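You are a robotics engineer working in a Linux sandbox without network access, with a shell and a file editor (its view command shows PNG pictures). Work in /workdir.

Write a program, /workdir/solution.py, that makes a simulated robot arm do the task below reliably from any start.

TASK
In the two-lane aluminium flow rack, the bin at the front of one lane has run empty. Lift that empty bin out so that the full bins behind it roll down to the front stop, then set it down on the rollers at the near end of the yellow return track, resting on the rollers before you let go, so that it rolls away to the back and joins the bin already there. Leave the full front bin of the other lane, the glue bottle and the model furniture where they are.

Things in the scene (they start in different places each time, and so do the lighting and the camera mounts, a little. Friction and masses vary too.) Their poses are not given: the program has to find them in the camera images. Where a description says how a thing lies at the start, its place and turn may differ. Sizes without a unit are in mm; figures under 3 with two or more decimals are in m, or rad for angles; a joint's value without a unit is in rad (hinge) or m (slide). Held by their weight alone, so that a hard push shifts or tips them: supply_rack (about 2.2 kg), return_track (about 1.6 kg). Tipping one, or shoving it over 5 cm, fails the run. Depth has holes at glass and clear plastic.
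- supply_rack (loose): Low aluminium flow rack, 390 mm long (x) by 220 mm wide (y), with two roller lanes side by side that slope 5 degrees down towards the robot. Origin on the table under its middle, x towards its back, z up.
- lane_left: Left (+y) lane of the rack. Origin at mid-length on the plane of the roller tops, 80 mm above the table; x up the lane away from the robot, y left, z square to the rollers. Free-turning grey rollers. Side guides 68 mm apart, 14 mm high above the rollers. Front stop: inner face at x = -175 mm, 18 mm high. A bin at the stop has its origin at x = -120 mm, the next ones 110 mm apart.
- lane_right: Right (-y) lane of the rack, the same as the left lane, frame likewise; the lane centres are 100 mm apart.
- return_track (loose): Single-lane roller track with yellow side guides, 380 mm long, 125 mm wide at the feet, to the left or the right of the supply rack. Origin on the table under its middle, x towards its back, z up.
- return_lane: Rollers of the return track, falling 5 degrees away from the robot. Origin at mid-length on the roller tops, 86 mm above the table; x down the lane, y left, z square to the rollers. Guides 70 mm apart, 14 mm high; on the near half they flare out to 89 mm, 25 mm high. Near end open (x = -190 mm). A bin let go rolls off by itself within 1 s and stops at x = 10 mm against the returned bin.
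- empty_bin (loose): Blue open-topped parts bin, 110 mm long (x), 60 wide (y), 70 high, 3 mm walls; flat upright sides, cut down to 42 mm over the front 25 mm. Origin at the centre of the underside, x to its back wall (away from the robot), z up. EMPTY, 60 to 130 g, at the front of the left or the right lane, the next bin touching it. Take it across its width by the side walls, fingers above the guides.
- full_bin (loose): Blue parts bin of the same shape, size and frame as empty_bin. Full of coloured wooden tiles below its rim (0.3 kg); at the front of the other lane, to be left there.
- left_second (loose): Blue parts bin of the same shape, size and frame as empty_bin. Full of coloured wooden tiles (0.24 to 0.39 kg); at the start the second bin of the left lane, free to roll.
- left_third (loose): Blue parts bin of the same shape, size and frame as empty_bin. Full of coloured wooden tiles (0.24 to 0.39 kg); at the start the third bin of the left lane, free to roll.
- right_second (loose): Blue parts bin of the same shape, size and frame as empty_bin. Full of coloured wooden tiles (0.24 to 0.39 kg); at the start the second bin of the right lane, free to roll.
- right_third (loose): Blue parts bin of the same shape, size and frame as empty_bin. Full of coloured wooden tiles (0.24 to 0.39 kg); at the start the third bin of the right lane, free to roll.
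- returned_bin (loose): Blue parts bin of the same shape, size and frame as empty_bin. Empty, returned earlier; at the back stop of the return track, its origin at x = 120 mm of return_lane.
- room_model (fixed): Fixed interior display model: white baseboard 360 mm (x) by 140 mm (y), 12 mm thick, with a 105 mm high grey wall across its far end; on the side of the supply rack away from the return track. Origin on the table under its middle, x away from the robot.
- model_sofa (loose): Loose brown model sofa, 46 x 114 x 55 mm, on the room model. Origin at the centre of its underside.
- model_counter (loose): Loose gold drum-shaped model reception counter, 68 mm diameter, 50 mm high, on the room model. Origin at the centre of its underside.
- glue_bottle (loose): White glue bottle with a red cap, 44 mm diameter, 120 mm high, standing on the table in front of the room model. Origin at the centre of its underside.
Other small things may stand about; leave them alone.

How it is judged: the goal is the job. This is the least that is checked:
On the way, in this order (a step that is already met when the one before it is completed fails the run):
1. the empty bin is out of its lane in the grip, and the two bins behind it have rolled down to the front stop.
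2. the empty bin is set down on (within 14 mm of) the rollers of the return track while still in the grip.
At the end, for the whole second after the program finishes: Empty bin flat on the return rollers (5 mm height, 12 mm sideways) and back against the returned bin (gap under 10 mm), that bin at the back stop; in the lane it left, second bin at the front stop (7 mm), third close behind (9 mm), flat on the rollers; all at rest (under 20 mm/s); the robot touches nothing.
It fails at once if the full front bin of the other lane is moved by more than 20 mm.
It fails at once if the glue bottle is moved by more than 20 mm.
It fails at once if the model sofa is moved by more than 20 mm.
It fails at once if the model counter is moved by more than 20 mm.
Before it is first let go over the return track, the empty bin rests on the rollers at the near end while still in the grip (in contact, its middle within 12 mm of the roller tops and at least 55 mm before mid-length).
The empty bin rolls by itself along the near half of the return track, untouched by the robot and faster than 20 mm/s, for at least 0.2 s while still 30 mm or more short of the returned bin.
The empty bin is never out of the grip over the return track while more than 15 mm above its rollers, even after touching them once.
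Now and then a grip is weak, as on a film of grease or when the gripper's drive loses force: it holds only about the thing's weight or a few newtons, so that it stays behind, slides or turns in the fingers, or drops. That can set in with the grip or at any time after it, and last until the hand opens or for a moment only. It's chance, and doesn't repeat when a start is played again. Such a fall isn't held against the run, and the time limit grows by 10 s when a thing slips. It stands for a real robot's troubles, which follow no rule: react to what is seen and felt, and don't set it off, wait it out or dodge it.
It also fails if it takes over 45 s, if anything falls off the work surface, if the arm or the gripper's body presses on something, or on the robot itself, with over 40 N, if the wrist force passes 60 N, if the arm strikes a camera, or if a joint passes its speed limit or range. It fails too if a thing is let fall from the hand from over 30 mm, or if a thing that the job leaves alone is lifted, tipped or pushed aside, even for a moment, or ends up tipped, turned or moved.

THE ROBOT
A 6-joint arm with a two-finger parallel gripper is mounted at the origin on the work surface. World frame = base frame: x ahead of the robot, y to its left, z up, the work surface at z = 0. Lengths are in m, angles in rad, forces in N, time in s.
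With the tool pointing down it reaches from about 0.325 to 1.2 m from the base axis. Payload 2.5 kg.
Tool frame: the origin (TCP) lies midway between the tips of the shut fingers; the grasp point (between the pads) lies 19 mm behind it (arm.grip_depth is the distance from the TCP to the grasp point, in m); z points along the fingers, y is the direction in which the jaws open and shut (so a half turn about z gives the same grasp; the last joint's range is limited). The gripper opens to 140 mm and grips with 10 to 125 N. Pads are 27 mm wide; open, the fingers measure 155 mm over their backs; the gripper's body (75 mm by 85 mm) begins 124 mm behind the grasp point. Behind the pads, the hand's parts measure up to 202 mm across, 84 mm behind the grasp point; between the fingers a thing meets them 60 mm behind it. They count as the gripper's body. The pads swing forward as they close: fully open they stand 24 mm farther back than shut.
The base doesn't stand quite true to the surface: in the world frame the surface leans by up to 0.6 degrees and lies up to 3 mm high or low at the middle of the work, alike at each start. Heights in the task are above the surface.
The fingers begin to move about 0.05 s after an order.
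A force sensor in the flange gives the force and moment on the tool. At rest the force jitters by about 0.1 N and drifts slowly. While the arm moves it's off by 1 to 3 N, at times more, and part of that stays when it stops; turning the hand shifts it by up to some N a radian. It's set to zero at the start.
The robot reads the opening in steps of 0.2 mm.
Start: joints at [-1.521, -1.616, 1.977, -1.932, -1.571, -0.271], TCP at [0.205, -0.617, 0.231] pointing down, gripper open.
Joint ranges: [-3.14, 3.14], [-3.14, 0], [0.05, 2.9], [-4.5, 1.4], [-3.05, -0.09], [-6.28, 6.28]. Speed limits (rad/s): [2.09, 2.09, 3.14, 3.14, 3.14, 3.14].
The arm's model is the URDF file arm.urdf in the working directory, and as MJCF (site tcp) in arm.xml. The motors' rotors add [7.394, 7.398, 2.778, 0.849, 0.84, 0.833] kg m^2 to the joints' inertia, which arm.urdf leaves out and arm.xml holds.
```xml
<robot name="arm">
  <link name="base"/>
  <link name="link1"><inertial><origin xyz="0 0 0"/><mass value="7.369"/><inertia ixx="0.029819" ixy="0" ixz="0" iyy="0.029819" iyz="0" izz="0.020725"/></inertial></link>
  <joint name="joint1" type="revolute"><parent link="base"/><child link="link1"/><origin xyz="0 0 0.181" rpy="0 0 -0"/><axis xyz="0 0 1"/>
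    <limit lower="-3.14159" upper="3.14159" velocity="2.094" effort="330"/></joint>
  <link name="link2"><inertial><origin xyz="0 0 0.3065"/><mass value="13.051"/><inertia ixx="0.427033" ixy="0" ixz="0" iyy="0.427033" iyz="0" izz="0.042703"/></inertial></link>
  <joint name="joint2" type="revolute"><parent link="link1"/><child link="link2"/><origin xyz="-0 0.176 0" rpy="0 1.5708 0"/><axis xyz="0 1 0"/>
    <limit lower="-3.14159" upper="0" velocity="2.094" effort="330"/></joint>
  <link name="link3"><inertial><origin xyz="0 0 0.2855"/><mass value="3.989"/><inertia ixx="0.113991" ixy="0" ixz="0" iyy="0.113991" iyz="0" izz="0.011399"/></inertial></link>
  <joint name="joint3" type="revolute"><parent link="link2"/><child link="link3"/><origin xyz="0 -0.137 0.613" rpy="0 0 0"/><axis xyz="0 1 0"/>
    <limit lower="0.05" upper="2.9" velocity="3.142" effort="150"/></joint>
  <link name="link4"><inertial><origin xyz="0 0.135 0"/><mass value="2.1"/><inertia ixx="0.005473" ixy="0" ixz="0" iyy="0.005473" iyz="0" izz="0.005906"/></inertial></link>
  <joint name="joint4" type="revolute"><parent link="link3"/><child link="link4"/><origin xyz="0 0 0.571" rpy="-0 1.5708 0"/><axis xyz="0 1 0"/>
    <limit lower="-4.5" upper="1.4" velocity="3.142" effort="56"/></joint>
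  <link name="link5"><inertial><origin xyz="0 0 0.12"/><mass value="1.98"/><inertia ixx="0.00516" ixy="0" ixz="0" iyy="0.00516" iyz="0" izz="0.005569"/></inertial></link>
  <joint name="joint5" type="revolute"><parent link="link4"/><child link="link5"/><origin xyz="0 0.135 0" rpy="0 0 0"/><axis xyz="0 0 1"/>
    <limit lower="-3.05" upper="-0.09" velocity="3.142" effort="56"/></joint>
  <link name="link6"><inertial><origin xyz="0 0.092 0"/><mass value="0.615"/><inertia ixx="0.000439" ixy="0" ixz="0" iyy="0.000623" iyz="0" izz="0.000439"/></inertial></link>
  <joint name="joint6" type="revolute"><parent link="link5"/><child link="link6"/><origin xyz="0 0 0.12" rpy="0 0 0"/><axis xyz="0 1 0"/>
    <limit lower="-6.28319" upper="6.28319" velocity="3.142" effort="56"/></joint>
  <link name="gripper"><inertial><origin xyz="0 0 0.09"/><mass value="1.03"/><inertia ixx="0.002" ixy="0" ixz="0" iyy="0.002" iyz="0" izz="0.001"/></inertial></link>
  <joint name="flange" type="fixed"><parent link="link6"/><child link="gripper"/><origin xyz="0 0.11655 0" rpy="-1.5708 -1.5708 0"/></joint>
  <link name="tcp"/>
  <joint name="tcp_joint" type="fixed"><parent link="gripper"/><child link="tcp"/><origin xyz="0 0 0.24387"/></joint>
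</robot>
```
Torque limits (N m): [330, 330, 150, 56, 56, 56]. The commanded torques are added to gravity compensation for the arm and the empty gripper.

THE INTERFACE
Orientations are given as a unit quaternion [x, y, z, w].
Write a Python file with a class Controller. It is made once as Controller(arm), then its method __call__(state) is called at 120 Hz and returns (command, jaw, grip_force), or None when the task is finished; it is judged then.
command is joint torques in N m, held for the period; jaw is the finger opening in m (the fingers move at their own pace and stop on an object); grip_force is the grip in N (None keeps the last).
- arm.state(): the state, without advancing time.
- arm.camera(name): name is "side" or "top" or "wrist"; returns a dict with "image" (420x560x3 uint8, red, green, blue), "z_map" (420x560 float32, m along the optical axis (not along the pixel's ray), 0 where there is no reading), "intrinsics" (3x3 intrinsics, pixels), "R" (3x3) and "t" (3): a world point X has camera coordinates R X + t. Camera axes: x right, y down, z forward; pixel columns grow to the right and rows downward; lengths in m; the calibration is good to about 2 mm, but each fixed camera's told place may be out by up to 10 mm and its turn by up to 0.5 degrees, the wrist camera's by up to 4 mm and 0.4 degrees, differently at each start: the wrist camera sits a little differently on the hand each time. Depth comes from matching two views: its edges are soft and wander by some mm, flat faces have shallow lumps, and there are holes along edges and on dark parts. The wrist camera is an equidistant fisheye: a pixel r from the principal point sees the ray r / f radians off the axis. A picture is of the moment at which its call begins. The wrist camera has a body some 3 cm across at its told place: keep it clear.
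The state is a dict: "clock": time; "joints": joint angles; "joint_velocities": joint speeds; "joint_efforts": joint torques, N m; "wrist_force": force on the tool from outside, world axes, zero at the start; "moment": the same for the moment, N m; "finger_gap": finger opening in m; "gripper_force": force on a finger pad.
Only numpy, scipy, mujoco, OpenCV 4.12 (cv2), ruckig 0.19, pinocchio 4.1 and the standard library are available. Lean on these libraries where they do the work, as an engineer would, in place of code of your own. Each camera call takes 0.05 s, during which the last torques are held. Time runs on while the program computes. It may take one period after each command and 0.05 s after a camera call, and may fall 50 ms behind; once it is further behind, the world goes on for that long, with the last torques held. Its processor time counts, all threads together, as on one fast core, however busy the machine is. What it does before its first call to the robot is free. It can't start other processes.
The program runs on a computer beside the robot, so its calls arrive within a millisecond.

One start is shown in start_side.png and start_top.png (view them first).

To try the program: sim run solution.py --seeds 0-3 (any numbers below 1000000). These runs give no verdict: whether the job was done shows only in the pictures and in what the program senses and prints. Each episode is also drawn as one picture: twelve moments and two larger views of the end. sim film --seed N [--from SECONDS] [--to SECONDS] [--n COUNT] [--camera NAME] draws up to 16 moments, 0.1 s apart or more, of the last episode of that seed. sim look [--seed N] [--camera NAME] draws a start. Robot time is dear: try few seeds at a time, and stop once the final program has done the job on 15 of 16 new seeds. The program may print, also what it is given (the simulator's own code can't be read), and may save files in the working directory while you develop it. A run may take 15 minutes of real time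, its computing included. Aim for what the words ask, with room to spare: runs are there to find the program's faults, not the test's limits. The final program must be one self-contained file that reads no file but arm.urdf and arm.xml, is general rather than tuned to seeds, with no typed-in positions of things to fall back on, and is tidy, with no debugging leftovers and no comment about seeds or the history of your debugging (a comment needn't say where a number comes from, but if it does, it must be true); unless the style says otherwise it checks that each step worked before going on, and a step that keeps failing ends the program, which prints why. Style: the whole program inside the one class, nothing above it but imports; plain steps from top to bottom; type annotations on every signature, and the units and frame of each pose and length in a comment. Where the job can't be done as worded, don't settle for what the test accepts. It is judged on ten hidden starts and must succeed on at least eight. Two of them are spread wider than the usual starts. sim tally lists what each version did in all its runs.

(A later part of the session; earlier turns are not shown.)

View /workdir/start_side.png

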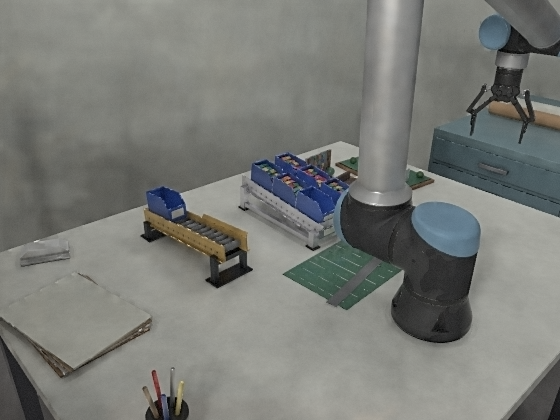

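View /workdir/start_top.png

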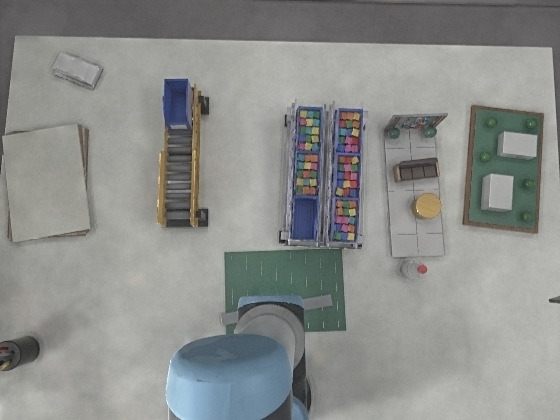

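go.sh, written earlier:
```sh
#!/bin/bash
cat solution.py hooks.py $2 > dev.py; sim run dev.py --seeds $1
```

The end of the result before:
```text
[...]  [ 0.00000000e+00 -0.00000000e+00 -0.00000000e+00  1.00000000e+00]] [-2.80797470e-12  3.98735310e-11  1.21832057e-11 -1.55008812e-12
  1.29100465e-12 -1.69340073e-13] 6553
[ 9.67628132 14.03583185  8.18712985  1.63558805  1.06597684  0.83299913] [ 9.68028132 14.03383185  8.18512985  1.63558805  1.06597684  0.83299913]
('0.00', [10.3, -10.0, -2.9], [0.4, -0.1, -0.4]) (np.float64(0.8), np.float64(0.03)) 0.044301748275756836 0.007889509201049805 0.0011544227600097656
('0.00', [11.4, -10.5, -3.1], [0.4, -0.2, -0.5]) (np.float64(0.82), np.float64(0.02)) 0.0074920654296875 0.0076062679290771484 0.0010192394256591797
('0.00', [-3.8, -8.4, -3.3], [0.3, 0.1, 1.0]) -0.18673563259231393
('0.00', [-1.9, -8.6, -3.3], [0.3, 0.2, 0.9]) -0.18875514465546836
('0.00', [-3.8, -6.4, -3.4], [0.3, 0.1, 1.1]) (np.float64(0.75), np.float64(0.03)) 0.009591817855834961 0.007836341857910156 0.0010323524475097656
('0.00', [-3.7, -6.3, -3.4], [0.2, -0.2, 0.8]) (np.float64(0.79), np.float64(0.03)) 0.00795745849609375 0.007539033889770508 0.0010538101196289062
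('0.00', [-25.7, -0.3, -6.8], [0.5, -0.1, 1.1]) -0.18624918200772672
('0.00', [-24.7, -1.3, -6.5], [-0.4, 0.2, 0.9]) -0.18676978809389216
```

```bash
cd /workdir; sed -i 's/return round(np.average(np.abs(gap) < 0.005, weights=weight), 2), round(np.average(gap > 0.01, weights=weight), 2)/return round(float(np.average(np.abs(gap) < 0.005, weights=weight)), 2), round(float(np.average(gap > 0.01, weights=weight)), 2)/' solution.py; ./go.sh 0-3
```

```text
seed 0: ran (17.27 s, 0.06 s of it while the program computed)
  peaks (forces smoothed over 0.04 s; joint_speed as a share of its limit): {'wrist_N': 8.51, 'joint_speed': 0.56}
  printed:
    TAG 7786
    survey ('1.13', [562.5, 82.5, 0.0], [0.0, 0.0, -9.0]) 0.7218711 ('1.13', [522.5, -177.5, 0.0], [0.0, 0.0, 3.0]) 0.6605505 [np.int64(0), np.int64(308)]
    pads 425 529 0.06822750509916933 -0.07064278536550185
    track ('3.23', [-10.3, 2.2, 0.0], [1.0, 0.0, 1.1]) 4180
    bin ('5.21', [-9.0, -1.0, 2.3], [0.4, 0.0, 1.3]) (0.74, 0.02)
    closed 0.058652 51.898396611213684 [ 0.77176801 -0.21613643  5.82228174]
    held ('6.45', [-3.8, 0.2, -28.9], [0.2, 0.1, 0.0]) (0.76, 0.02) 0.0595 15.4
    held ('6.85', [-3.3, 0.5, -40.5], [0.5, -0.2, 0.5]) (0.75, 0.02) 0.0599 2.3
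    held ('7.59', [-15.2, 14.3, -20.2], [19.8, -20.6, 81.6]) (0.0, 0.46) 0.0 0.0
    tail None
    held ('7.75', [-15.1, 17.4, -19.6], [19.2, -26.9, 69.1]) (0.01, 0.44) 0.0 0.0
    tail None
    held ('7.91', [-17.7, 13.3, -20.9], [26.3, -29.4, 79.3]) (0.01, 0.4) 0.0 0.0
    tail None
    held ('8.07', [-17.7, 10.4, -20.5], [33.8, -43.7, 69.2]) (0.01, 0.32) 0.0 0.0
    tail None
    held ('8.22', [-15.7, 13.1, -30.9], [30.6, -40.7, 73.1]) (0.02, 0.38) 0.0 0.0
    tail None
    held ('8.38', [-14.9, 13.0, -32.4], [32.3, -42.0, 75.0]) (0.02, 0.39) 0.0 0.0
    tail None
    held ('8.54', [-14.7, 9.7, -27.9], [35.9, -45.9, 77.5]) (0.02, 0.37) 0.0 0.0
    tail None
    held ('8.70', [-15.3, 12.9, -31.8], [34.4, -41.1, 81.5]) (0.02, 0.39) 0.0 0.0
    tail None
    held ('8.86', [-12.7, 14.9, -34.3], [30.9, -41.6, 79.1]) (0.02, 0.43) 0.0 0.0
    tail None
    held ('9.02', [-14.5, 16.8, -36.0], [32.7, -40.4, 80.0]) (0.02, 0.42) 0.0 0.0
    tail None
    held ('9.18', [-14.6, 14.4, -35.0], [33.7, -41.9, 79.8]) (0.02, 0.41) 0.0 0.0
    tail None
    held ('9.33', [-12.6, 13.1, -31.2], [30.9, -44.5, 75.2]) (0.02, 0.41) 0.0 0.0
    tail None
    held ('9.59', [-13.3, 12.8, -28.4], [35.0, -46.4, 78.4]) (0.02, 0.38) 0.0 0.0
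    held ('9.75', [-15.0, 1.4, -35.1], [34.3, -37.6, 90.8]) (0.03, 0.41) 0.0 0.0
    held ('9.91', [-15.2, 13.2, -60.0], [15.3, -31.5, 103.2]) (0.03, 0.51) 0.0 0.0
    held ('10.07', [-14.6, 16.8, -68.9], [13.0, -31.5, 98.8]) (0.01, 0.57) 0.0 0.0
    held ('10.22', [-14.6, 16.8, -68.9], [13.0, -31.5, 98.8]) (0.0, 0.59) 0.0 0.0
    held ('10.38', [-14.6, 16.8, -68.9], [13.0, -31.5, 98.8]) (0.0, 0.59) 0.0 0.0
    held ('10.54', [-14.6, 16.8, -68.9], [13.0, -31.5, 98.8]) (0.0, 0.58) -0.0 0.0
    held ('10.70', [-14.6, 16.8, -68.9], [13.0, -31.5, 98.8]) (0.0, 0.58) -0.0 0.0
    held ('10.86', [-14.6, 16.8, -68.9], [13.0, -31.5, 98.8]) (0.0, 0.56) -0.0 0.0
    held ('11.66', [-14.6, 16.8, -68.9], [13.0, -31.5, 98.8]) (0.0, 0.57) 0.0 0.0
    held ('13.28', [-14.6, 16.8, -68.9], [13.0, -31.5, 98.8]) (0.13, 0.35) 0.0 0.0
    touch False ('13.28', [0.0, -0.0, -7.0], [-0.0, -0.0, 0.0])
    end ('15.97', [21.2, 0.1, -12.2], [3.9, -25.6, 1.5]) (0.15, 0.35)
seed 1: ran (13.95 s, 0.11 s of it while the program computed)
  peaks (forces smoothed over 0.04 s; joint_speed as a share of its limit): {'wrist_N': 7.84, 'joint_speed': 0.43}
  printed:
    TAG 32604
    survey ('1.13', [532.5, 87.5, 0.0], [0.0, 0.0, 7.5]) 0.6902655 ('1.13', [517.5, -302.5, 0.0], [0.0, 0.0, -3.0]) 0.6594037 [np.int64(289), np.int64(0)]
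    pads 446 540 0.07216856257028659 -0.06745274473705445
    track ('3.07', [-0.5, -6.0, -3.6], [0.6, 0.3, 1.9]) 3782
    bin ('5.00', [13.8, -11.6, -3.3], [0.1, -0.0, 0.4]) (0.8, 0.02)
    closed 0.058824 51.81218147277832 [-1.01577262 -0.28871365  7.73702591]
    held ('6.27', [-4.2, -0.0, -28.3], [-0.0, -0.1, 0.0]) (0.81, 0.02) 0.0588 51.6
    held ('6.67', [-4.1, -0.1, -28.2], [0.1, -0.1, 0.2]) (0.81, 0.02) 0.0587 50.9
    held ('7.41', [-4.2, -0.0, -28.3], [0.0, -0.1, -0.2]) (0.8, 0.02) 0.0587 50.9
    tail None
    held ('7.57', [-4.3, 0.3, -28.3], [0.1, -0.1, 0.1]) (0.79, 0.02) 0.0587 50.9
    tail None
    held ('7.72', [-4.3, -0.2, -28.3], [-0.1, -0.2, -0.1]) (0.81, 0.02) 0.0587 50.9
    tail 0.08120959899561807
    held ('7.88', [-4.4, 0.1, -28.3], [0.0, -0.1, -0.2]) (0.8, 0.02) 0.0587 50.9
    tail 0.045027419149749975
    held ('8.04', [-4.3, -0.1, -28.2], [-0.0, -0.2, -0.1]) (0.8, 0.02) 0.0587 50.9
    held ('8.20', [-4.3, 0.0, -28.2], [0.2, -0.2, 0.0]) (0.8, 0.02) 0.0587 50.9
    held ('8.36', [-4.3, -0.1, -28.3], [-0.0, -0.1, 0.0]) (0.8, 0.02) 0.0587 51.0
    held ('8.52', [-4.2, -0.0, -28.3], [-0.0, -0.2, -0.2]) (0.81, 0.02) 0.0587 51.0
    held ('8.68', [-4.5, -0.2, -28.2], [-0.2, -0.1, 0.0]) (0.8, 0.02) 0.0587 51.0
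    held ('8.83', [-4.1, -0.2, -28.3], [-0.1, -0.2, 0.1]) (0.81, 0.02) 0.0587 51.0
    held ('8.99', [-4.5, 0.2, -28.3], [0.3, -0.1, 0.1]) (0.81, 0.02) 0.0587 51.0
    held ('9.15', [-4.1, 0.2, -28.2], [0.4, -0.2, 0.0]) (0.8, 0.02) 0.0587 51.0
    held ('9.31', [-4.3, -0.1, -28.3], [-0.2, -0.2, 0.1]) (0.8, 0.02) 0.0587 51.0
    held ('9.88', [-4.3, -0.0, -28.3], [-0.1, -0.0, 0.0]) (0.8, 0.02) 0.0587 51.0
    held ('10.98', [-4.2, -0.0, -28.2], [0.1, -0.2, 0.1]) (0.81, 0.02) 0.0587 51.0
    touch True ('10.98', [0.5, -0.5, 1.2], [0.1, -0.2, 0.1])
    end ('12.65', [-3.2, -0.6, 1.3], [0.0, -0.3, 3.4]) (0.82, 0.01)
seed 2: ran (14.15 s, 0.06 s of it while the program computed)
  peaks (forces smoothed over 0.04 s; joint_speed as a share of its limit): {'wrist_N': 8.49, 'joint_speed': 0.52}
  printed:
    TAG 2775
    survey ('1.13', [602.5, 92.5, 0.0], [0.0, 0.0, -7.5]) 0.73198485 ('1.13', [582.5, -192.5, 0.0], [0.0, 0.0, -7.5]) 0.63981587 [np.int64(0), np.int64(283)]
    pads 444 523 0.06927177734421758 -0.07118114780037792
    track ('3.23', [-18.2, -0.7, -7.1], [-0.1, 0.3, 0.7]) 3600
    bin ('5.22', [-8.0, -3.7, -3.0], [-0.2, -0.1, 0.2]) (0.77, 0.03)
    closed 0.058824 51.65589451789856 [-1.70783565  0.01206736  8.97389014]
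    held ('6.50', [-4.0, -0.1, -28.1], [0.1, 0.1, 0.1]) (0.78, 0.02) 0.0588 51.5
    held ('6.90', [-3.9, -0.1, -28.1], [0.2, -0.0, 0.2]) (0.78, 0.02) 0.0588 50.8
    held ('7.64', [-4.3, 0.1, -28.3], [0.2, 0.1, 0.2]) (0.79, 0.02) 0.0588 50.8
    tail None
    held ('7.80', [-4.1, 0.1, -28.2], [0.3, -0.1, 0.1]) (0.8, 0.02) 0.0588 50.8
    tail None
    held ('7.96', [-4.3, 0.0, -28.2], [0.5, 0.1, -0.1]) (0.79, 0.03) 0.0588 51.0
    tail 0.057037466961934805
    held ('8.12', [-4.2, 0.0, -28.2], [0.2, -0.1, 0.3]) (0.79, 0.02) 0.0588 51.0
    tail 0.04587409402255821
    held ('8.28', [-4.2, 0.2, -28.2], [0.4, -0.0, 0.4]) (0.8, 0.02) 0.0588 51.0
    held ('8.44', [-4.4, 0.1, -28.0], [0.4, 0.2, 0.1]) (0.79, 0.02) 0.0588 50.9
    held ('8.60', [-4.2, -0.1, -28.2], [0.2, -0.1, -0.0]) (0.79, 0.02) 0.0588 50.9
    held ('8.76', [-4.3, -0.1, -28.1], [0.2, 0.0, 0.4]) (0.79, 0.02) 0.0588 50.9
    held ('8.92', [-4.2, 0.0, -28.1], [0.1, -0.2, 0.4]) (0.79, 0.02) 0.0588 50.9
    held ('9.07', [-4.4, 0.0, -28.2], [0.3, -0.1, 0.3]) (0.79, 0.02) 0.0588 50.9
    held ('9.23', [-4.1, -0.2, -28.1], [-0.1, -0.1, 0.2]) (0.8, 0.02) 0.0588 50.9
    held ('9.39', [-4.2, -0.0, -28.2], [0.3, -0.0, 0.5]) (0.78, 0.02) 0.0588 50.9
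    held ('9.55', [-4.1, 0.2, -28.2], [0.4, -0.1, 0.2]) (0.78, 0.02) 0.0588 50.9
    held ('10.12', [-4.0, 0.0, -28.2], [0.2, -0.1, 0.4]) (0.8, 0.02) 0.0588 50.9
    held ('11.18', [-4.2, 0.1, -28.2], [0.2, -0.1, 0.3]) (0.79, 0.02) 0.0588 51.1
    touch True ('11.18', [0.4, -0.3, 1.8], [0.0, -0.1, -0.1])
    end ('12.85', [-0.3, -4.4, 2.0], [-0.4, -0.5, -0.6]) (0.82, 0.01)
seed 3: ran (13.72 s, 0.12 s of it while the program computed)
  peaks (forces smoothed over 0.04 s; joint_speed as a share of its limit): {'wrist_N': 9.28, 'joint_speed': 0.52}
  printed:
    TAG 15683
    survey ('1.13', [587.5, 67.5, 0.0], [0.0, 0.0, 1.5]) 0.7348485 ('1.13', [627.5, -247.5, 0.0], [0.0, 0.0, -6.0]) 0.61662817 [np.int64(296), np.int64(0)]
    pads 448 541 0.06933858274033067 -0.0702155088509582
    track ('3.10', [-12.1, 10.2, -2.5], [0.6, 0.4, 0.4]) 3978
    bin ('4.84', [10.0, 7.7, -0.9], [0.3, -0.1, 0.5]) (0.76, 0.03)
    closed 0.058652 51.79905831813812 [-1.93804901 -0.08179009  9.62428926]
    held ('6.10', [-4.1, -0.1, -28.5], [-0.0, 0.1, -0.4]) (0.77, 0.01) 0.0587 51.6
    held ('6.50', [-3.8, -0.2, -28.4], [-0.1, 0.1, 0.0]) (0.78, 0.02) 0.0587 51.0
    held ('7.24', [-4.1, 0.0, -28.5], [0.1, -0.0, 0.2]) (0.76, 0.02) 0.0587 50.9
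    tail None
    held ('7.40', [-4.3, -0.2, -28.5], [-0.1, 0.2, -0.3]) (0.77, 0.02) 0.0587 50.9
    tail None
    held ('7.56', [-4.1, 0.2, -28.6], [0.2, 0.0, -0.4]) (0.78, 0.02) 0.0587 50.9
    tail 0.06478455037412341
    held ('7.72', [-4.2, 0.1, -28.5], [0.3, 0.0, -0.3]) (0.79, 0.02) 0.0587 50.9
    tail 0.04476644298884372
    held ('7.88', [-4.1, 0.4, -28.5], [0.6, -0.0, -0.4]) (0.78, 0.02) 0.0587 50.9
    held ('8.03', [-4.2, 0.1, -28.5], [0.1, -0.1, -0.5]) (0.79, 0.02) 0.0587 50.9
    held ('8.19', [-4.3, -0.3, -28.5], [-0.2, 0.2, -0.2]) (0.78, 0.02) 0.0587 51.0
    held ('8.35', [-4.1, -0.1, -28.5], [-0.2, -0.1, -0.2]) (0.78, 0.02) 0.0587 51.0
    held ('8.51', [-4.2, -0.0, -28.5], [0.2, -0.0, -0.2]) (0.78, 0.02) 0.0587 51.0
    held ('8.67', [-3.9, 0.0, -28.5], [0.2, 0.0, -0.3]) (0.78, 0.02) 0.0587 51.0
    held ('8.82', [-4.2, -0.2, -28.5], [0.1, -0.0, -0.2]) (0.78, 0.02) 0.0587 50.9
    held ('8.98', [-4.3, 0.2, -28.5], [0.3, 0.1, -0.4]) (0.78, 0.02) 0.0587 50.9
    held ('9.55', [-3.9, 0.0, -28.5], [0.1, -0.0, -0.1]) (0.79, 0.02) 0.0587 51.0
    held ('10.68', [-4.0, -0.2, -28.6], [-0.1, -0.1, -0.2]) (0.79, 0.02) 0.0587 51.1
    touch True ('10.68', [0.5, -0.6, 0.5], [-0.3, -0.2, -0.1])
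    end ('12.35', [-2.9, 1.3, 1.3], [-0.2, -0.6, 3.2]) (0.82, 0.02)
seed 0 drawn, picture: /workdir/pics/film_10_0.png
seed 1 drawn, picture: /workdir/pics/film_10_1.png
seed 2 drawn, picture: /workdir/pics/film_10_2.png
seed 3 drawn, picture: /workdir/pics/film_10_3.png
4 run
```

View /workdir/pics/film_10_1.png

```bash
cd /workdir; cat > lg.py <<'E'
import sys,pickle,numpy as np
np.set_printoptions(precision=2,suppress=True,linewidth=200)
o=pickle.load(open(f'd/r_{sys.argv[1]}.pkl','rb')); L=o['log']; a,b,k=float(sys.argv[2]),float(sys.argv[3]),int(sys.argv[4])
print('max err mrad',abs(L[:,1:7]).max(0)*1e3,'cpu ms',np.percentile(L[:,15],[50,90,100])*1e3)
for r in L[(L[:,0]>a)&(L[:,0]<b)][::k]: print('%.3f'%r[0],'%.2f'%(abs(r[1:7]).max()*1e3),r[7:10]*1e3,r[10:13],'%.1f %.1f'%(r[13]*1e3,r[14]))
E
python lg.py 7786 5.9 7.5 3; python lg.py 32604 9.8 11.4 4
```

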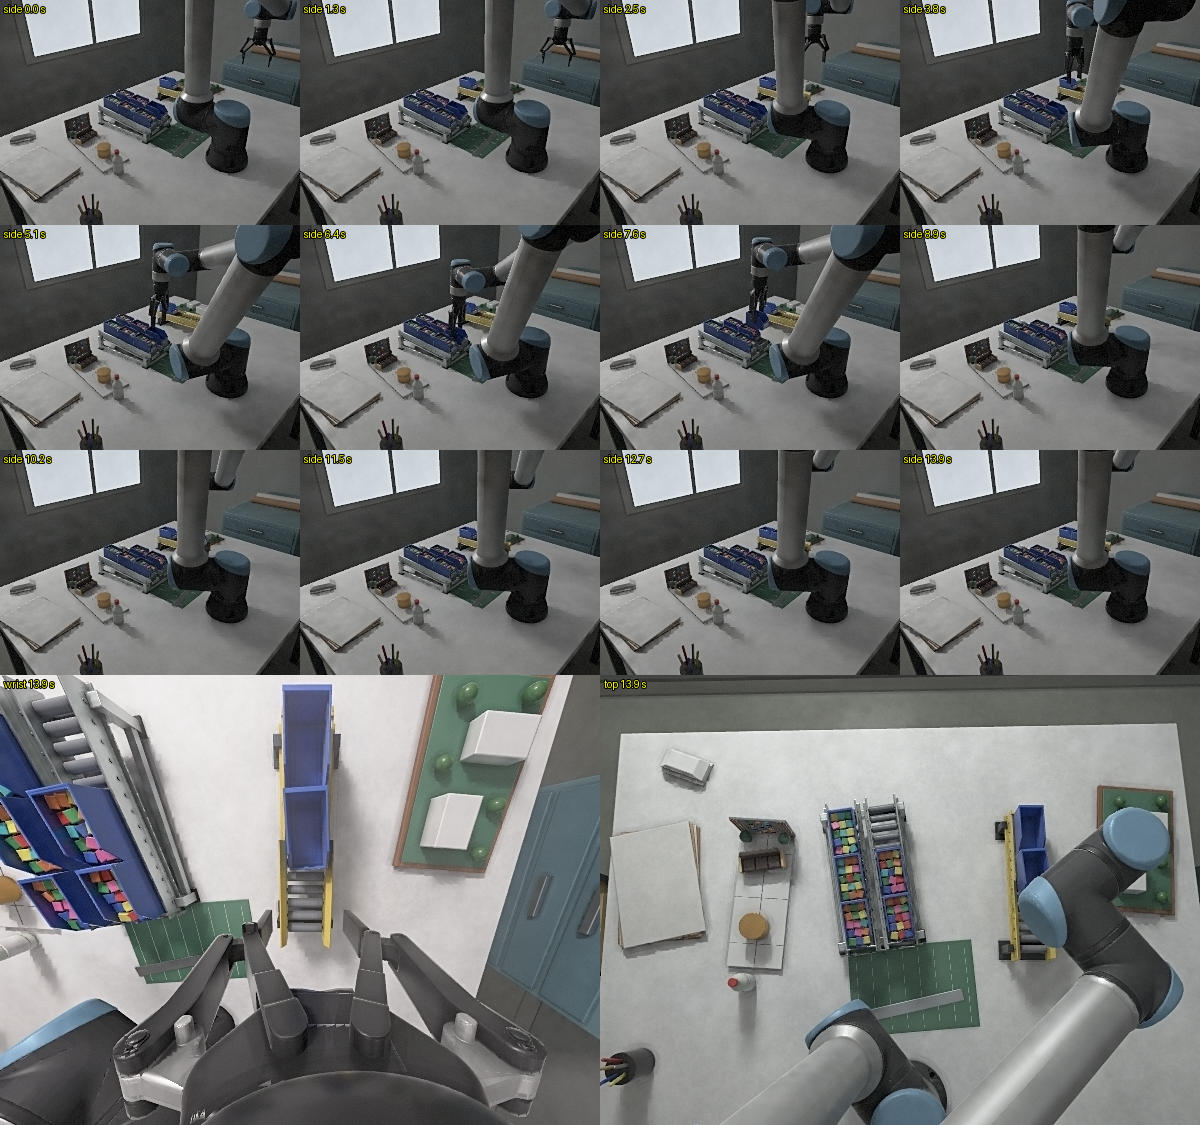

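```text
max err mrad [0.53 0.29 0.6  0.98 1.07 1.23] cpu ms [ 0.3   0.93 79.1 ]
5.908 0.03 [444.54 150.66 100.12] [-5.37 -2.31 -1.26] 86.0 0.0
5.933 0.09 [444.57 150.65  99.6 ] [-5.25 -1.91 -1.03] 86.0 0.0
5.958 0.11 [444.58 150.65  99.41] [-5.53 -2.09 -0.75] 86.0 0.0
5.983 0.14 [444.58 150.65  99.36] [-5.68 -2.27 -0.23] 86.0 0.0
6.008 0.14 [444.58 150.65  99.36] [-5.54 -2.03 -0.21] 86.0 0.0
6.033 0.13 [444.58 150.65  99.35] [-5.27 -2.17 -0.2 ] 86.0 0.0
6.058 0.12 [444.56 150.66  99.32] [-5.36 -2.08 -0.27] 83.6 0.0
6.083 0.10 [444.55 150.65  99.31] [-5.47 -1.91 -0.65] 78.1 0.0
6.108 0.09 [444.53 150.66  99.31] [-5.56 -2.1  -0.25] 71.9 0.0
6.133 0.07 [444.53 150.64  99.29] [-5.53 -2.22 -0.52] 65.7 0.0
6.158 0.13 [444.57 150.68  99.34] [-9.3   2.88 13.07] 59.7 10.7
6.183 0.60 [445.09 150.6   99.86] [-3.92 -2.13  0.8 ] 58.7 51.0
6.208 0.38 [444.92 150.62  99.7 ] [-7.37 -1.99  8.13] 58.7 51.9
6.233 0.40 [444.93 150.63  99.71] [-6.03 -2.36  6.8 ] 58.7 51.6
6.258 0.42 [444.94 150.62  99.72] [-6.   -2.3   6.23] 58.7 51.7
6.283 0.41 [444.92 150.65  99.71] [-6.74 -2.06  6.93] 58.7 51.8
6.308 0.42 [444.91 150.65  99.7 ] [-6.66 -2.02  8.03] 58.7 51.8
6.333 0.42 [444.91 150.65  99.7 ] [-6.51 -2.16  8.27] 58.7 51.8
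6.358 0.38 [444.87 150.64  99.67] [-7.02 -2.13  3.86] 58.7 51.5
6.383 0.26 [444.79 150.63  99.57] [-4.93 -1.8   5.31] 58.7 51.9
6.458 0.58 [444.6  150.61  99.21] [-4.53 -2.26  0.48] 59.7 11.7
6.483 0.41 [444.37 150.62  99.08] [-5.12 -2.17 -0.63] 59.9 5.3
6.508 0.47 [444.21 150.62  99.27] [-5.73 -2.42 -1.33] 59.9 3.7
6.533 0.51 [444.04 150.64  99.85] [-5.58 -2.49 -2.09] 59.9 3.2
6.558 0.47 [443.93 150.65 100.98] [-6.   -2.6  -2.35] 59.9 3.0
6.583 0.40 [443.85 150.67 102.53] [-5.64 -2.1  -1.55] 59.9 2.9
6.608 0.41 [443.78 150.68 104.29] [-5.56 -2.13 -1.57] 59.9 2.7
6.633 0.34 [443.71 150.67 106.11] [-5.65 -2.01 -0.82] 59.9 2.6
6.658 0.29 [443.63 150.67 107.82] [-4.97 -1.61 -0.49] 59.9 2.5
6.683 0.22 [443.57 150.67 109.28] [-5.04 -2.08  0.02] 59.9 2.4
6.708 0.17 [443.52 150.68 110.31] [-5.39 -1.84  0.13] 59.9 2.3
6.733 0.15 [443.51 150.69 110.87] [-5.39 -2.13 -0.14] 59.9 2.3
6.758 0.13 [443.51 150.68 111.09] [-5.72 -2.   -0.37] 59.9 2.3
6.783 0.12 [443.51 150.69 111.13] [-5.88 -1.88 -1.05] 59.9 2.3
6.858 0.39 [443.42 150.72 111.11] [-5.97 -1.89 -1.15] 59.9 2.3
6.883 0.37 [443.42 150.72 111.17] [-5.83 -1.84 -1.93] 59.9 2.5
6.908 0.25 [443.46 150.72 111.49] [-5.87 -1.8  -1.84] 59.9 2.7
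6.933 0.17 [443.47 150.7  112.17] [-5.23 -1.87 -2.09] 59.9 2.8
6.958 0.09 [443.39 150.71 113.33] [-5.77 -2.28 -3.06] 59.9 2.9
6.983 0.04 [443.26 150.72 115.19] [-5.41 -1.95 -3.04] 59.9 2.9
7.008 0.03 [443.06 150.73 117.78] [-5.36 -2.46 -2.98] 59.9 2.9
7.033 0.05 [442.78 150.77 121.11] [-4.79 -2.84 -3.19] 59.9 2.9
7.058 0.08 [442.43 150.8  125.19] [-5.59 -1.83 -2.9 ] 59.9 2.9
7.083 0.11 [442.03 150.86 130.05] [-4.98 -1.73 -2.78] 59.9 2.9
7.108 0.15 [441.55 150.89 135.53] [-5.74 -1.4  -1.55] 59.0 0.0
7.133 0.19 [441.03 150.93 141.53] [-5.88 -1.78 -1.52] 49.4 0.0
7.158 0.23 [440.48 150.99 147.88] [-4.83 -0.94 -0.33] 39.2 0.0
7.183 0.23 [439.91 151.02 154.41] [-5.64 -1.47 -0.71] 29.2 0.0
7.208 0.25 [439.32 151.07 160.97] [-5.8  -1.91 -0.71] 19.1 0.0
7.233 0.23 [438.73 151.11 167.42] [-5.35 -0.84 -0.65] 8.9 0.0
7.258 0.23 [438.17 151.17 173.61] [-5.87 -1.27  0.11] 1.7 0.0
7.283 0.19 [437.64 151.2  179.35] [-5.39 -2.07  0.46] 0.3 0.0
7.308 0.14 [437.16 151.23 184.52] [-5.35 -1.78  0.74] 0.0 0.0
7.333 0.11 [436.78 151.26 188.99] [-5.52 -2.04  0.95] 0.0 0.0
7.358 0.05 [436.43 151.28 192.66] [-5.4 -1.8  1.2] 0.0 0.0
7.383 0.05 [436.13 151.3  195.58] [-5.31 -2.04  1.13] 0.0 0.0
7.408 0.03 [435.92 151.31 197.8 ] [-5.99 -1.7   1.07] 0.0 0.0
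7.433 0.10 [435.77 151.31 199.27] [-5.42 -2.04  0.57] 0.0 0.0
7.458 0.14 [435.67 151.32 200.14] [-5.56 -1.85  0.24] 0.0 0.0
7.483 0.19 [435.61 151.32 200.57] [-5.02 -1.89 -0.25] 0.0 0.0
max err mrad [0.46 0.3  0.68 0.58 0.46 0.54] cpu ms [ 0.29  3.32 77.52]
9.808 0.09 [ 407.05 -307.15  156.1 ] [ 1.12  4.08 -1.1 ] 58.7 51.0
9.892 0.34 [ 407.08 -307.18  156.05] [ 1.43  3.91 -0.92] 58.7 51.0
9.925 0.28 [ 407.06 -307.19  155.93] [ 1.15  4.08 -0.16] 58.7 51.0
9.958 0.17 [ 406.98 -307.18  155.36] [1.42 3.7  0.18] 58.7 51.0
9.992 0.09 [ 406.82 -307.14  153.94] [1.43 4.05 0.24] 58.7 50.9
10.025 0.02 [ 406.57 -307.06  151.41] [1.95 4.05 0.53] 58.7 51.0
10.058 0.04 [ 406.22 -307.01  148.  ] [ 2.1   4.73 -0.  ] 58.7 51.0
10.092 0.09 [ 405.84 -306.93  144.09] [ 2.16  4.55 -1.07] 58.7 51.0
10.125 0.13 [ 405.45 -306.87  140.06] [ 1.91  4.21 -0.74] 58.7 51.0
10.158 0.16 [ 405.08 -306.8   136.26] [ 1.49  3.83 -1.74] 58.7 51.0
10.192 0.19 [ 404.78 -306.75  133.04] [ 1.95  4.9  -2.24] 58.7 51.0
10.225 0.14 [ 404.59 -306.75  130.83] [ 1.47  4.24 -3.08] 58.7 51.0
10.258 0.08 [ 404.51 -306.78  129.71] [ 1.56  4.32 -2.04] 58.7 51.0
10.292 0.07 [ 404.5  -306.8   129.32] [ 1.98  4.17 -1.61] 58.7 51.0
10.325 0.07 [ 404.5  -306.82  129.27] [ 1.73  4.14 -0.86] 58.7 51.0
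10.358 0.08 [ 404.5  -306.82  129.26] [ 1.6   4.24 -0.98] 58.7 51.0
10.392 0.11 [ 404.48 -306.81  129.22] [ 1.7   4.18 -0.92] 58.7 51.0
10.425 0.10 [ 404.46 -306.78  129.01] [ 1.81  4.53 -0.02] 58.7 51.0
10.458 0.06 [ 404.39 -306.76  128.51] [ 1.93  4.53 -0.99] 58.7 51.0
10.492 0.04 [ 404.33 -306.75  128.01] [ 1.91  4.48 -0.85] 58.7 51.0
10.525 0.02 [ 404.29 -306.77  127.54] [ 1.47  4.36 -0.84] 58.7 51.0
10.558 0.04 [ 404.24 -306.74  127.04] [ 1.72  4.3  -1.41] 58.7 51.0
10.592 0.03 [ 404.21 -306.74  126.54] [ 1.87  4.24 -1.18] 58.7 51.0
10.625 0.02 [ 404.16 -306.72  126.03] [ 2.12  4.07 -1.6 ] 58.7 51.0
10.658 0.03 [ 404.1  -306.72  125.52] [ 1.81  4.21 -0.76] 58.7 51.0
10.692 0.02 [ 404.06 -306.7   125.03] [ 1.66  4.03 -1.1 ] 58.7 51.0
10.725 0.03 [ 404.01 -306.7   124.52] [ 1.92  3.82 -1.23] 58.7 51.0
10.758 0.03 [ 403.96 -306.71  124.02] [ 1.63  4.07 -1.27] 58.7 51.0
10.792 0.02 [ 403.91 -306.69  123.52] [ 2.    4.18 -0.57] 58.7 51.0
10.825 0.03 [ 403.9  -306.69  123.05] [ 1.76  4.56 -1.01] 58.7 51.0
10.858 0.03 [ 403.85 -306.7   122.54] [ 2.11  4.6  -0.6 ] 58.7 51.0
10.892 0.05 [ 403.81 -306.7   122.04] [1.92 5.   1.55] 58.7 51.3
10.925 0.30 [ 403.95 -306.93  121.98] [2.25 4.17 2.14] 58.7 51.3
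11.008 0.57 [ 404.15 -307.08  122.21] [ 1.86  4.   -0.49] 58.7 51.0
11.042 0.26 [ 403.96 -306.85  121.94] [ 1.62  4.3  -0.11] 59.7 20.2
11.075 0.07 [ 403.8  -306.69  121.75] [1.78 4.21 0.04] 66.6 0.0
11.108 0.04 [ 403.74 -306.63  121.69] [1.99 4.63 0.03] 74.8 0.0
11.142 0.11 [ 403.7  -306.61  121.66] [ 1.99  4.47 -0.23] 81.0 0.0
11.175 0.12 [ 403.68 -306.59  121.64] [ 1.91  4.35 -0.32] 81.9 0.0
11.208 0.10 [ 403.69 -306.59  121.65] [ 1.73  4.25 -0.08] 82.0 0.0
11.242 0.11 [ 403.71 -306.61  121.67] [ 1.76  4.36 -0.6 ] 82.0 0.0
11.275 0.08 [ 403.72 -306.6   121.66] [ 1.67  4.28 -0.39] 82.0 0.0
11.308 0.08 [ 403.73 -306.61  121.7 ] [ 1.73  4.39 -0.67] 82.0 0.0
11.342 0.06 [ 403.8  -306.64  122.01] [ 1.41  4.58 -1.27] 82.0 0.0
11.375 0.07 [ 404.04 -306.65  122.96] [ 1.92  4.52 -1.63] 82.0 0.0
```

```bash
cd /workdir; python -c "
from viz import *
o=pickle.load(open('d/p_32604.pkl','rb')); r=[]
for k in ('t2','b2','b3'):
  c=o[k]; P=loc(cloud(c,1),c['tool']*[1,-1,-1,1]); m=(c['z_map']>0)&(P[...,2]>-.005)&(abs(P[...,0])<.06)
  r.append(plot(P[m],c['image'][m],1,2,(-.12,.12),(-.01,.2),2200))
r2=[plot(P[m],c['image'][m],0,2,(-.12,.12),(-.01,.2),2200)]
cv2.imwrite('m.png',grid([r,r2]))
"; for g in egl osmesa; do MUJOCO_GL=$g python -c "
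import mujoco; m=mujoco.MjModel.from_xml_path('arm.xml'); r=mujoco.Renderer(m); print('ok',mujoco.__version__)" 2>&1 | tail -1; done; python -c "import mujoco; print(mujoco.__version__, mujoco.mj_multiRay.__doc__)"
```

View /workdir/m.png

```text
AttributeError: 'NoneType' object has no attribute 'eglQueryString'
AttributeError: 'NoneType' object has no attribute 'glGetError'
3.10.0 mj_multiRay(m: mujoco._structs.MjModel, d: mujoco._structs.MjData, pnt: typing.Annotated[numpy.typing.NDArray[numpy.float64], "[3, 1]"], vec: typing.Annotated[numpy.typing.NDArray[numpy.float64], "[m, 1]"], geomgroup: typing.Annotated[numpy.typing.NDArray[numpy.uint8], "[6, 1]"] | None, flg_static: bool, bodyexclude: typing.SupportsInt | typing.SupportsIndex, geomid: typing.Annotated[numpy.typing.NDArray[numpy.int32], "[m, 1]", "flags.writeable"], dist: typing.Annotated[numpy.typing.NDArray[numpy.float64], "[m, 1]", "flags.writeable"], normal: typing.Annotated[numpy.typing.NDArray[numpy.float64], "[m, 1]", "flags.writeable"] | None, nray: typing.SupportsInt | typing.SupportsIndex, cutoff: typing.SupportsFloat | typing.SupportsIndex) -> None

Intersect multiple rays emanating from a single point, compute normals if given. Similar semantics to mj_ray, but vec, normal and dist are arrays. Geoms further than cutoff are ignored.
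```

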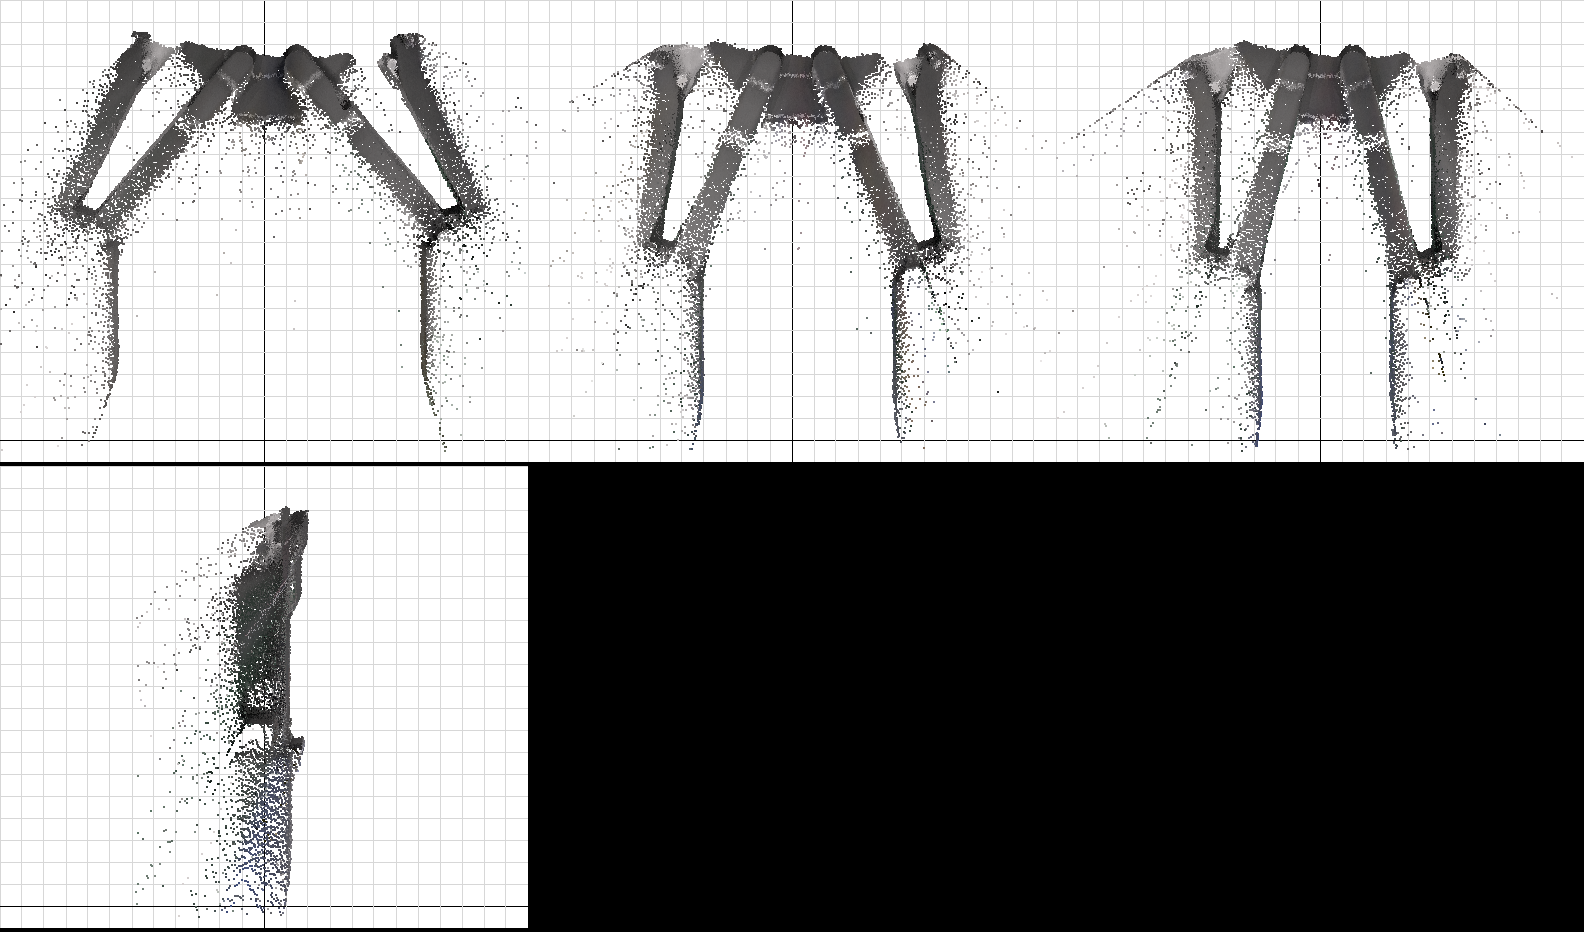

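```bash
cd /workdir; cp solution.py v1.py; cat > solution.py <<'E'
from collections.abc import Generator
from itertools import product
from typing import Any

import cv2
import numpy as np
import pinocchio as pin
import ruckig
from scipy.spatial import cKDTree
from scipy.spatial.transform import Rotation


class Controller:
    """Moves the empty bin from the flow rack to the return track.

    Lengths are in m, angles in rad, forces in N and times in s. A pose is a 4x4 matrix, in the
    world frame unless its comment says otherwise. The bin and lane frames are those of the task;
    the track frame is its return_lane. The hand frame is the tool frame turned half round about x:
    origin at the TCP, x towards the wrist camera, y across the jaws, z up from the fingertips.

    The steps are generators: each `yield` lets the servo run for one period. A step raises
    RuntimeWarning if the attempt has failed but is worth repeating, RuntimeError if not.
    """

    PERIOD = 1 / 120  # s
    EXPOSURE = 0.05  # s for which a camera call holds the torques
    SLOPE = np.radians(5)  # rad, of the lanes and the return track
    BIN_LOW = np.array([-0.055, -0.030, 0.0])  # m, bin frame: corners of the bin's bounding box
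    BIN_HIGH = np.array([0.055, 0.030, 0.070])
    FRONT_X = -0.120  # m, lane frame: a bin at the front stop
    SET_DOWN_X = -0.120  # m, track frame: where the bin is let go
    PARKED_X = 0.010  # m, track frame: where it stops against the returned bin
    CLEAR_HEIGHT = 0.180  # m above the table: clears the bins in the rack
    GRIP_FORCE = 50.0  # N
    MAX_TILT = np.radians(25)  # rad that the hand leans to pick a bin up or set it on the track
    ATTEMPTS = 6

    def __init__(self, arm: Any) -> None:
        self.arm = arm
        self.model = pin.buildModelFromUrdf("arm.urdf")
        self.model.armature = np.array([7.394, 7.398, 2.778, 0.849, 0.84, 0.833])  # kg m^2
        self.model.gravity.setZero()
        self.data = self.model.createData()
        self.tcp = self.model.getFrameId("tcp")
        self.bin_shape = self.bin_surface()  # m, bin frame
        self.guide_shape = self.guide_surface()  # m, track frame
        self.rays = {}  # camera name -> each pixel's ray at unit depth, camera frame
        self.camera_shift = np.zeros(3)  # m, hand frame: correction of the wrist camera's place

        self.scene = None  # m, world x and y, height above the table: the top camera's points
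        self.lane = None  # pose of the lane with the empty bin
        self.track = None  # pose of the return track's rollers
        self.table_z = 0.0  # m, world: the table under the return track
        self.bin = None  # pose of the empty bin when last seen
        self.held = None  # pose of the bin in the hand frame, while it is gripped
        self.grip_width = 0.0  # m, the bin's size between the pads
        self.queue_advanced = False

        self.state = arm.state()
        self.q = np.array(self.state["joints"])  # rad, joint reference
        self.error_sum = np.zeros(6)  # rad s
        self.hold = self.PERIOD  # s for which the next torques will be held
        self.jaw = 0.14  # m
        self.path = None  # x, y, z (m, world) and yaw, pitch, roll (rad) of the hand over time
        self.path_start = 0.0  # s
        self.start_move(self.hand())
        self.steps = self.job()

    def __call__(self, state: dict) -> tuple[np.ndarray, float, float] | None:
        self.state = state
        try:
            next(self.steps)
        except StopIteration:
            return None
        except (RuntimeError, RuntimeWarning) as reason:
            print(f"Giving up: {reason}.")
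            return None
        return self.servo(), self.jaw, self.GRIP_FORCE

    # ------------------------------------------------------------------ the job

    def job(self) -> Generator:
        yield from self.survey()
        yield from self.calibrate_on_pads()
        yield from self.measure_track()
        yield from self.measure_lane()
        for _ in range(self.ATTEMPTS):
            try:
                view = yield from self.find_bin()
                yield from self.pick(view)
                yield from self.lift()
                yield from self.wait_for_queue()
                self.check_upright()
                yield from self.carry_to_track()
                yield from self.set_on_rollers()
                yield from self.let_go()
                yield from self.check_parked()
                print("Done: the queue has rolled down and the empty bin has joined the returned one.")
                return
            except RuntimeWarning as setback:
                print(f"At {self.state['clock']:.1f} s: {setback}.")
            yield from self.free_hand()
        raise RuntimeError(f"the bin is not returned after {self.ATTEMPTS} attempts")

    def survey(self) -> Generator:
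        """Finds the emptied lane and the return track, to about 20 mm, with the top camera."""
        view = yield from self.look("top")
        points = view["points"]  # m, world
        table = points[self.inside(points, np.eye(4), (0.3, -0.5, -0.03), (1.0, 0.5, 0.03))]
        for band in (0.012, 0.008, 0.005, 0.005):  # m
            plane = np.linalg.lstsq(np.c_[table[:, :2], np.ones(len(table))], table[:, 2], rcond=None)[0]
            table = table[np.abs(table[:, :2] @ plane[:2] + plane[2] - table[:, 2]) < band]
        points[:, 2] -= points[:, :2] @ plane[:2] + plane[2]
        height = points[:, 2]  # m above the table
        self.scene = points[(height > -0.02) & (height < 0.22)][::3]

        rows_of_bins = [(0, 0, 0.19, 0.11, -1), (0, 0.05, 0.165, 0.03, 2), (0, -0.05, 0.165, 0.03, 2)]
        rack, score = yield from self.match_plan([(points[(height > 0.10) & (height < 0.19)], rows_of_bins)])
        if score < 0.4:
            raise RuntimeError("the top camera does not show the rack")
        lanes = [rack @ self.pose(y=y, z=0.080, pitch=-self.SLOPE) for y in (0.05, -0.05)]
        tiles = [self.inside(points, lane, (-0.15, -0.015, 0.03), (-0.09, 0.015, 0.09)).sum() for lane in lanes]
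        if min(tiles) >= max(tiles) / 2:
            raise RuntimeError("neither front bin looks emptier than the other")
        self.lane = lanes[np.argmin(tiles)]

        beside = (height > 0.04) & (height < 0.17) & ~self.inside(points, rack, (-0.2, -0.11, 0), (0.2, 0.11, 1))
        track, score = yield from self.match_plan([
            (points[beside & view["yellow"]], [(0, 0.042, 0.19, 0.01, 1), (0, -0.042, 0.19, 0.01, 1)]),
            (points[beside & view["blue"]], [(0.12, 0, 0.055, 0.03, 1)])])
        if score < 0.3:
            raise RuntimeError("the top camera does not show the return track")
        self.track = track @ self.pose(z=0.086, pitch=self.SLOPE)

    def calibrate_on_pads(self) -> Generator:
        """Removes the wrist camera's sideways error: the two open pads must look symmetric."""
        view = yield from self.look()
        points = self.local(view["points"], view["hand"])  # m, hand frame
        across = points[self.inside(points, np.eye(4), (-0.007, -0.08, 0.04), (0.007, 0.08, 0.075)), 1]
        left, right = across[across > 0.06], across[across < -0.06]  # m, y in the hand frame
        if min(len(left), len(right)) < 30:
            raise RuntimeError("the wrist camera does not show the pads")
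        self.camera_shift[1] = -(np.median(left) + np.median(right)) / 2

    def measure_track(self) -> Generator:
        """Refines the track's pose on its yellow guides with the wrist camera."""
        for _ in range(3):
            yield from self.travel(self.track @ self.pose(x=-0.1, z=0.16), speed=0.45)
            view = yield from self.look()
            yellow = view["points"][view["yellow"]]  # m, world
            guides = yellow[self.inside(yellow, self.track, (-0.24, -0.08, -0.005), (0.2, 0.08, 0.045))]
            track, explained = self.fit(self.guide_shape, guides, view["eye"], self.track, 0.02)
            along = guides[self.inside(guides, track, (-0.25, -0.05, 0), (0.2, 0.05, 0.03))]
            if len(along) > 300:
                near_end = np.percentile(self.local(along, track)[:, 0], 0.2)  # m, x in the track frame
                self.track = track @ self.pose(x=near_end + 0.19)
                self.table_z = self.track[2, 3] - 0.086
                if explained > 0.6:
                    return
        raise RuntimeError("the wrist camera does not show the return track's guides")

    def measure_lane(self) -> Generator:
        """Refines the lane's place on the empty bin at its front stop."""
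        self.jaw = 0.086
        self.bin = self.lane @ self.pose(x=self.FRONT_X)
        for _ in range(3):
            yield from self.hover()
            view = yield from self.look()
            seen = self.refit_bin(view, self.bin)
            if seen is not None:
                self.lane[:3, 3] += seen[:3, 3] - self.bin[:3, 3]
                self.bin = seen
                return
        raise RuntimeError("the wrist camera shows no empty bin at the front of the lane")

    def find_bin(self) -> Generator:
        """Measures the bin's pose where it was last seen, else searches round there.

        Returns the picture in which it was measured.
        """
        yield from self.hover()
        view = yield from self.look()
        seen = self.refit_bin(view, self.bin)
        if seen is None:
            yield from self.hover(rise=0.15)
            self.bin[:3, 3] = np.median(self.blue_patch((yield from self.look())), axis=0)
            self.bin[:3, :3] = np.eye(3)
            yield from self.hover()
            view = yield from self.look()
            seen = yield from self.fit_tumbled_bin(view)
        self.bin = seen
        return view

    def pick(self, view: dict) -> Generator:
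        """Grips the bin and makes sure, with a short lift, that it follows the hand."""
        grasp, self.grip_width, self.jaw = self.choose_grasp(view)
        back = max(self.hand()[2, 3] - grasp[2, 3] - 0.005, 0.06) / grasp[2, 2]  # m, along the hand's z
        yield from self.travel(grasp @ self.pose(z=back))
        yield from self.wait_for_jaw()
        if not (yield from self.move(grasp, speed=0.15, limit=8.0)):
            raise RuntimeWarning("the fingers touched something on the way down")
        opening, self.jaw = self.jaw, 0.0  # m
        yield from self.wait_for_jaw()
        self.held = np.linalg.inv(grasp) @ self.bin
        try:
            yield from self.watch()
            gripped = self.held  # pose, hand frame
            yield from self.move(self.raised(grasp, 0.012))
            yield from self.watch()
            if self.differ(gripped, self.held) or self.state["gripper_force"] < self.GRIP_FORCE / 2:
                raise RuntimeWarning("the grip is too weak to lift the bin")
        except RuntimeWarning:
            yield from self.move(grasp, speed=0.04, limit=4.0)
            yield from self.let_go(opening)
            raise

    def lift(self) -> Generator:
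        """Lifts the bin square to the lane until it is above the full bins."""
        rise = self.table_z + self.CLEAR_HEIGHT - self.lowest(self.bin)  # m
        yield from self.travel(self.raised(self.hand(), max(rise, 0.01)))
        yield from self.watch()

    def wait_for_queue(self) -> Generator:
        """Holds the bin until the two full bins are seen to have rolled down to the front stop."""
        deadline = self.state["clock"] + 5.0  # s
        while not self.queue_advanced:
            if self.state["clock"] > deadline:
                raise RuntimeError("the full bins do not roll down to the front stop")
            lookout = self.lane @ self.pose(x=self.FRONT_X)
            lookout[2, 3] = self.hand()[2, 3]
            if np.linalg.norm(lookout[:3, 3] - self.hand()[:3, 3]) > 0.03 or lookout[:3, 0] @ self.hand()[:3, 0] < 0.99:
                yield from self.carry(lookout @ self.held)
            self.note_queue((yield from self.watch()))
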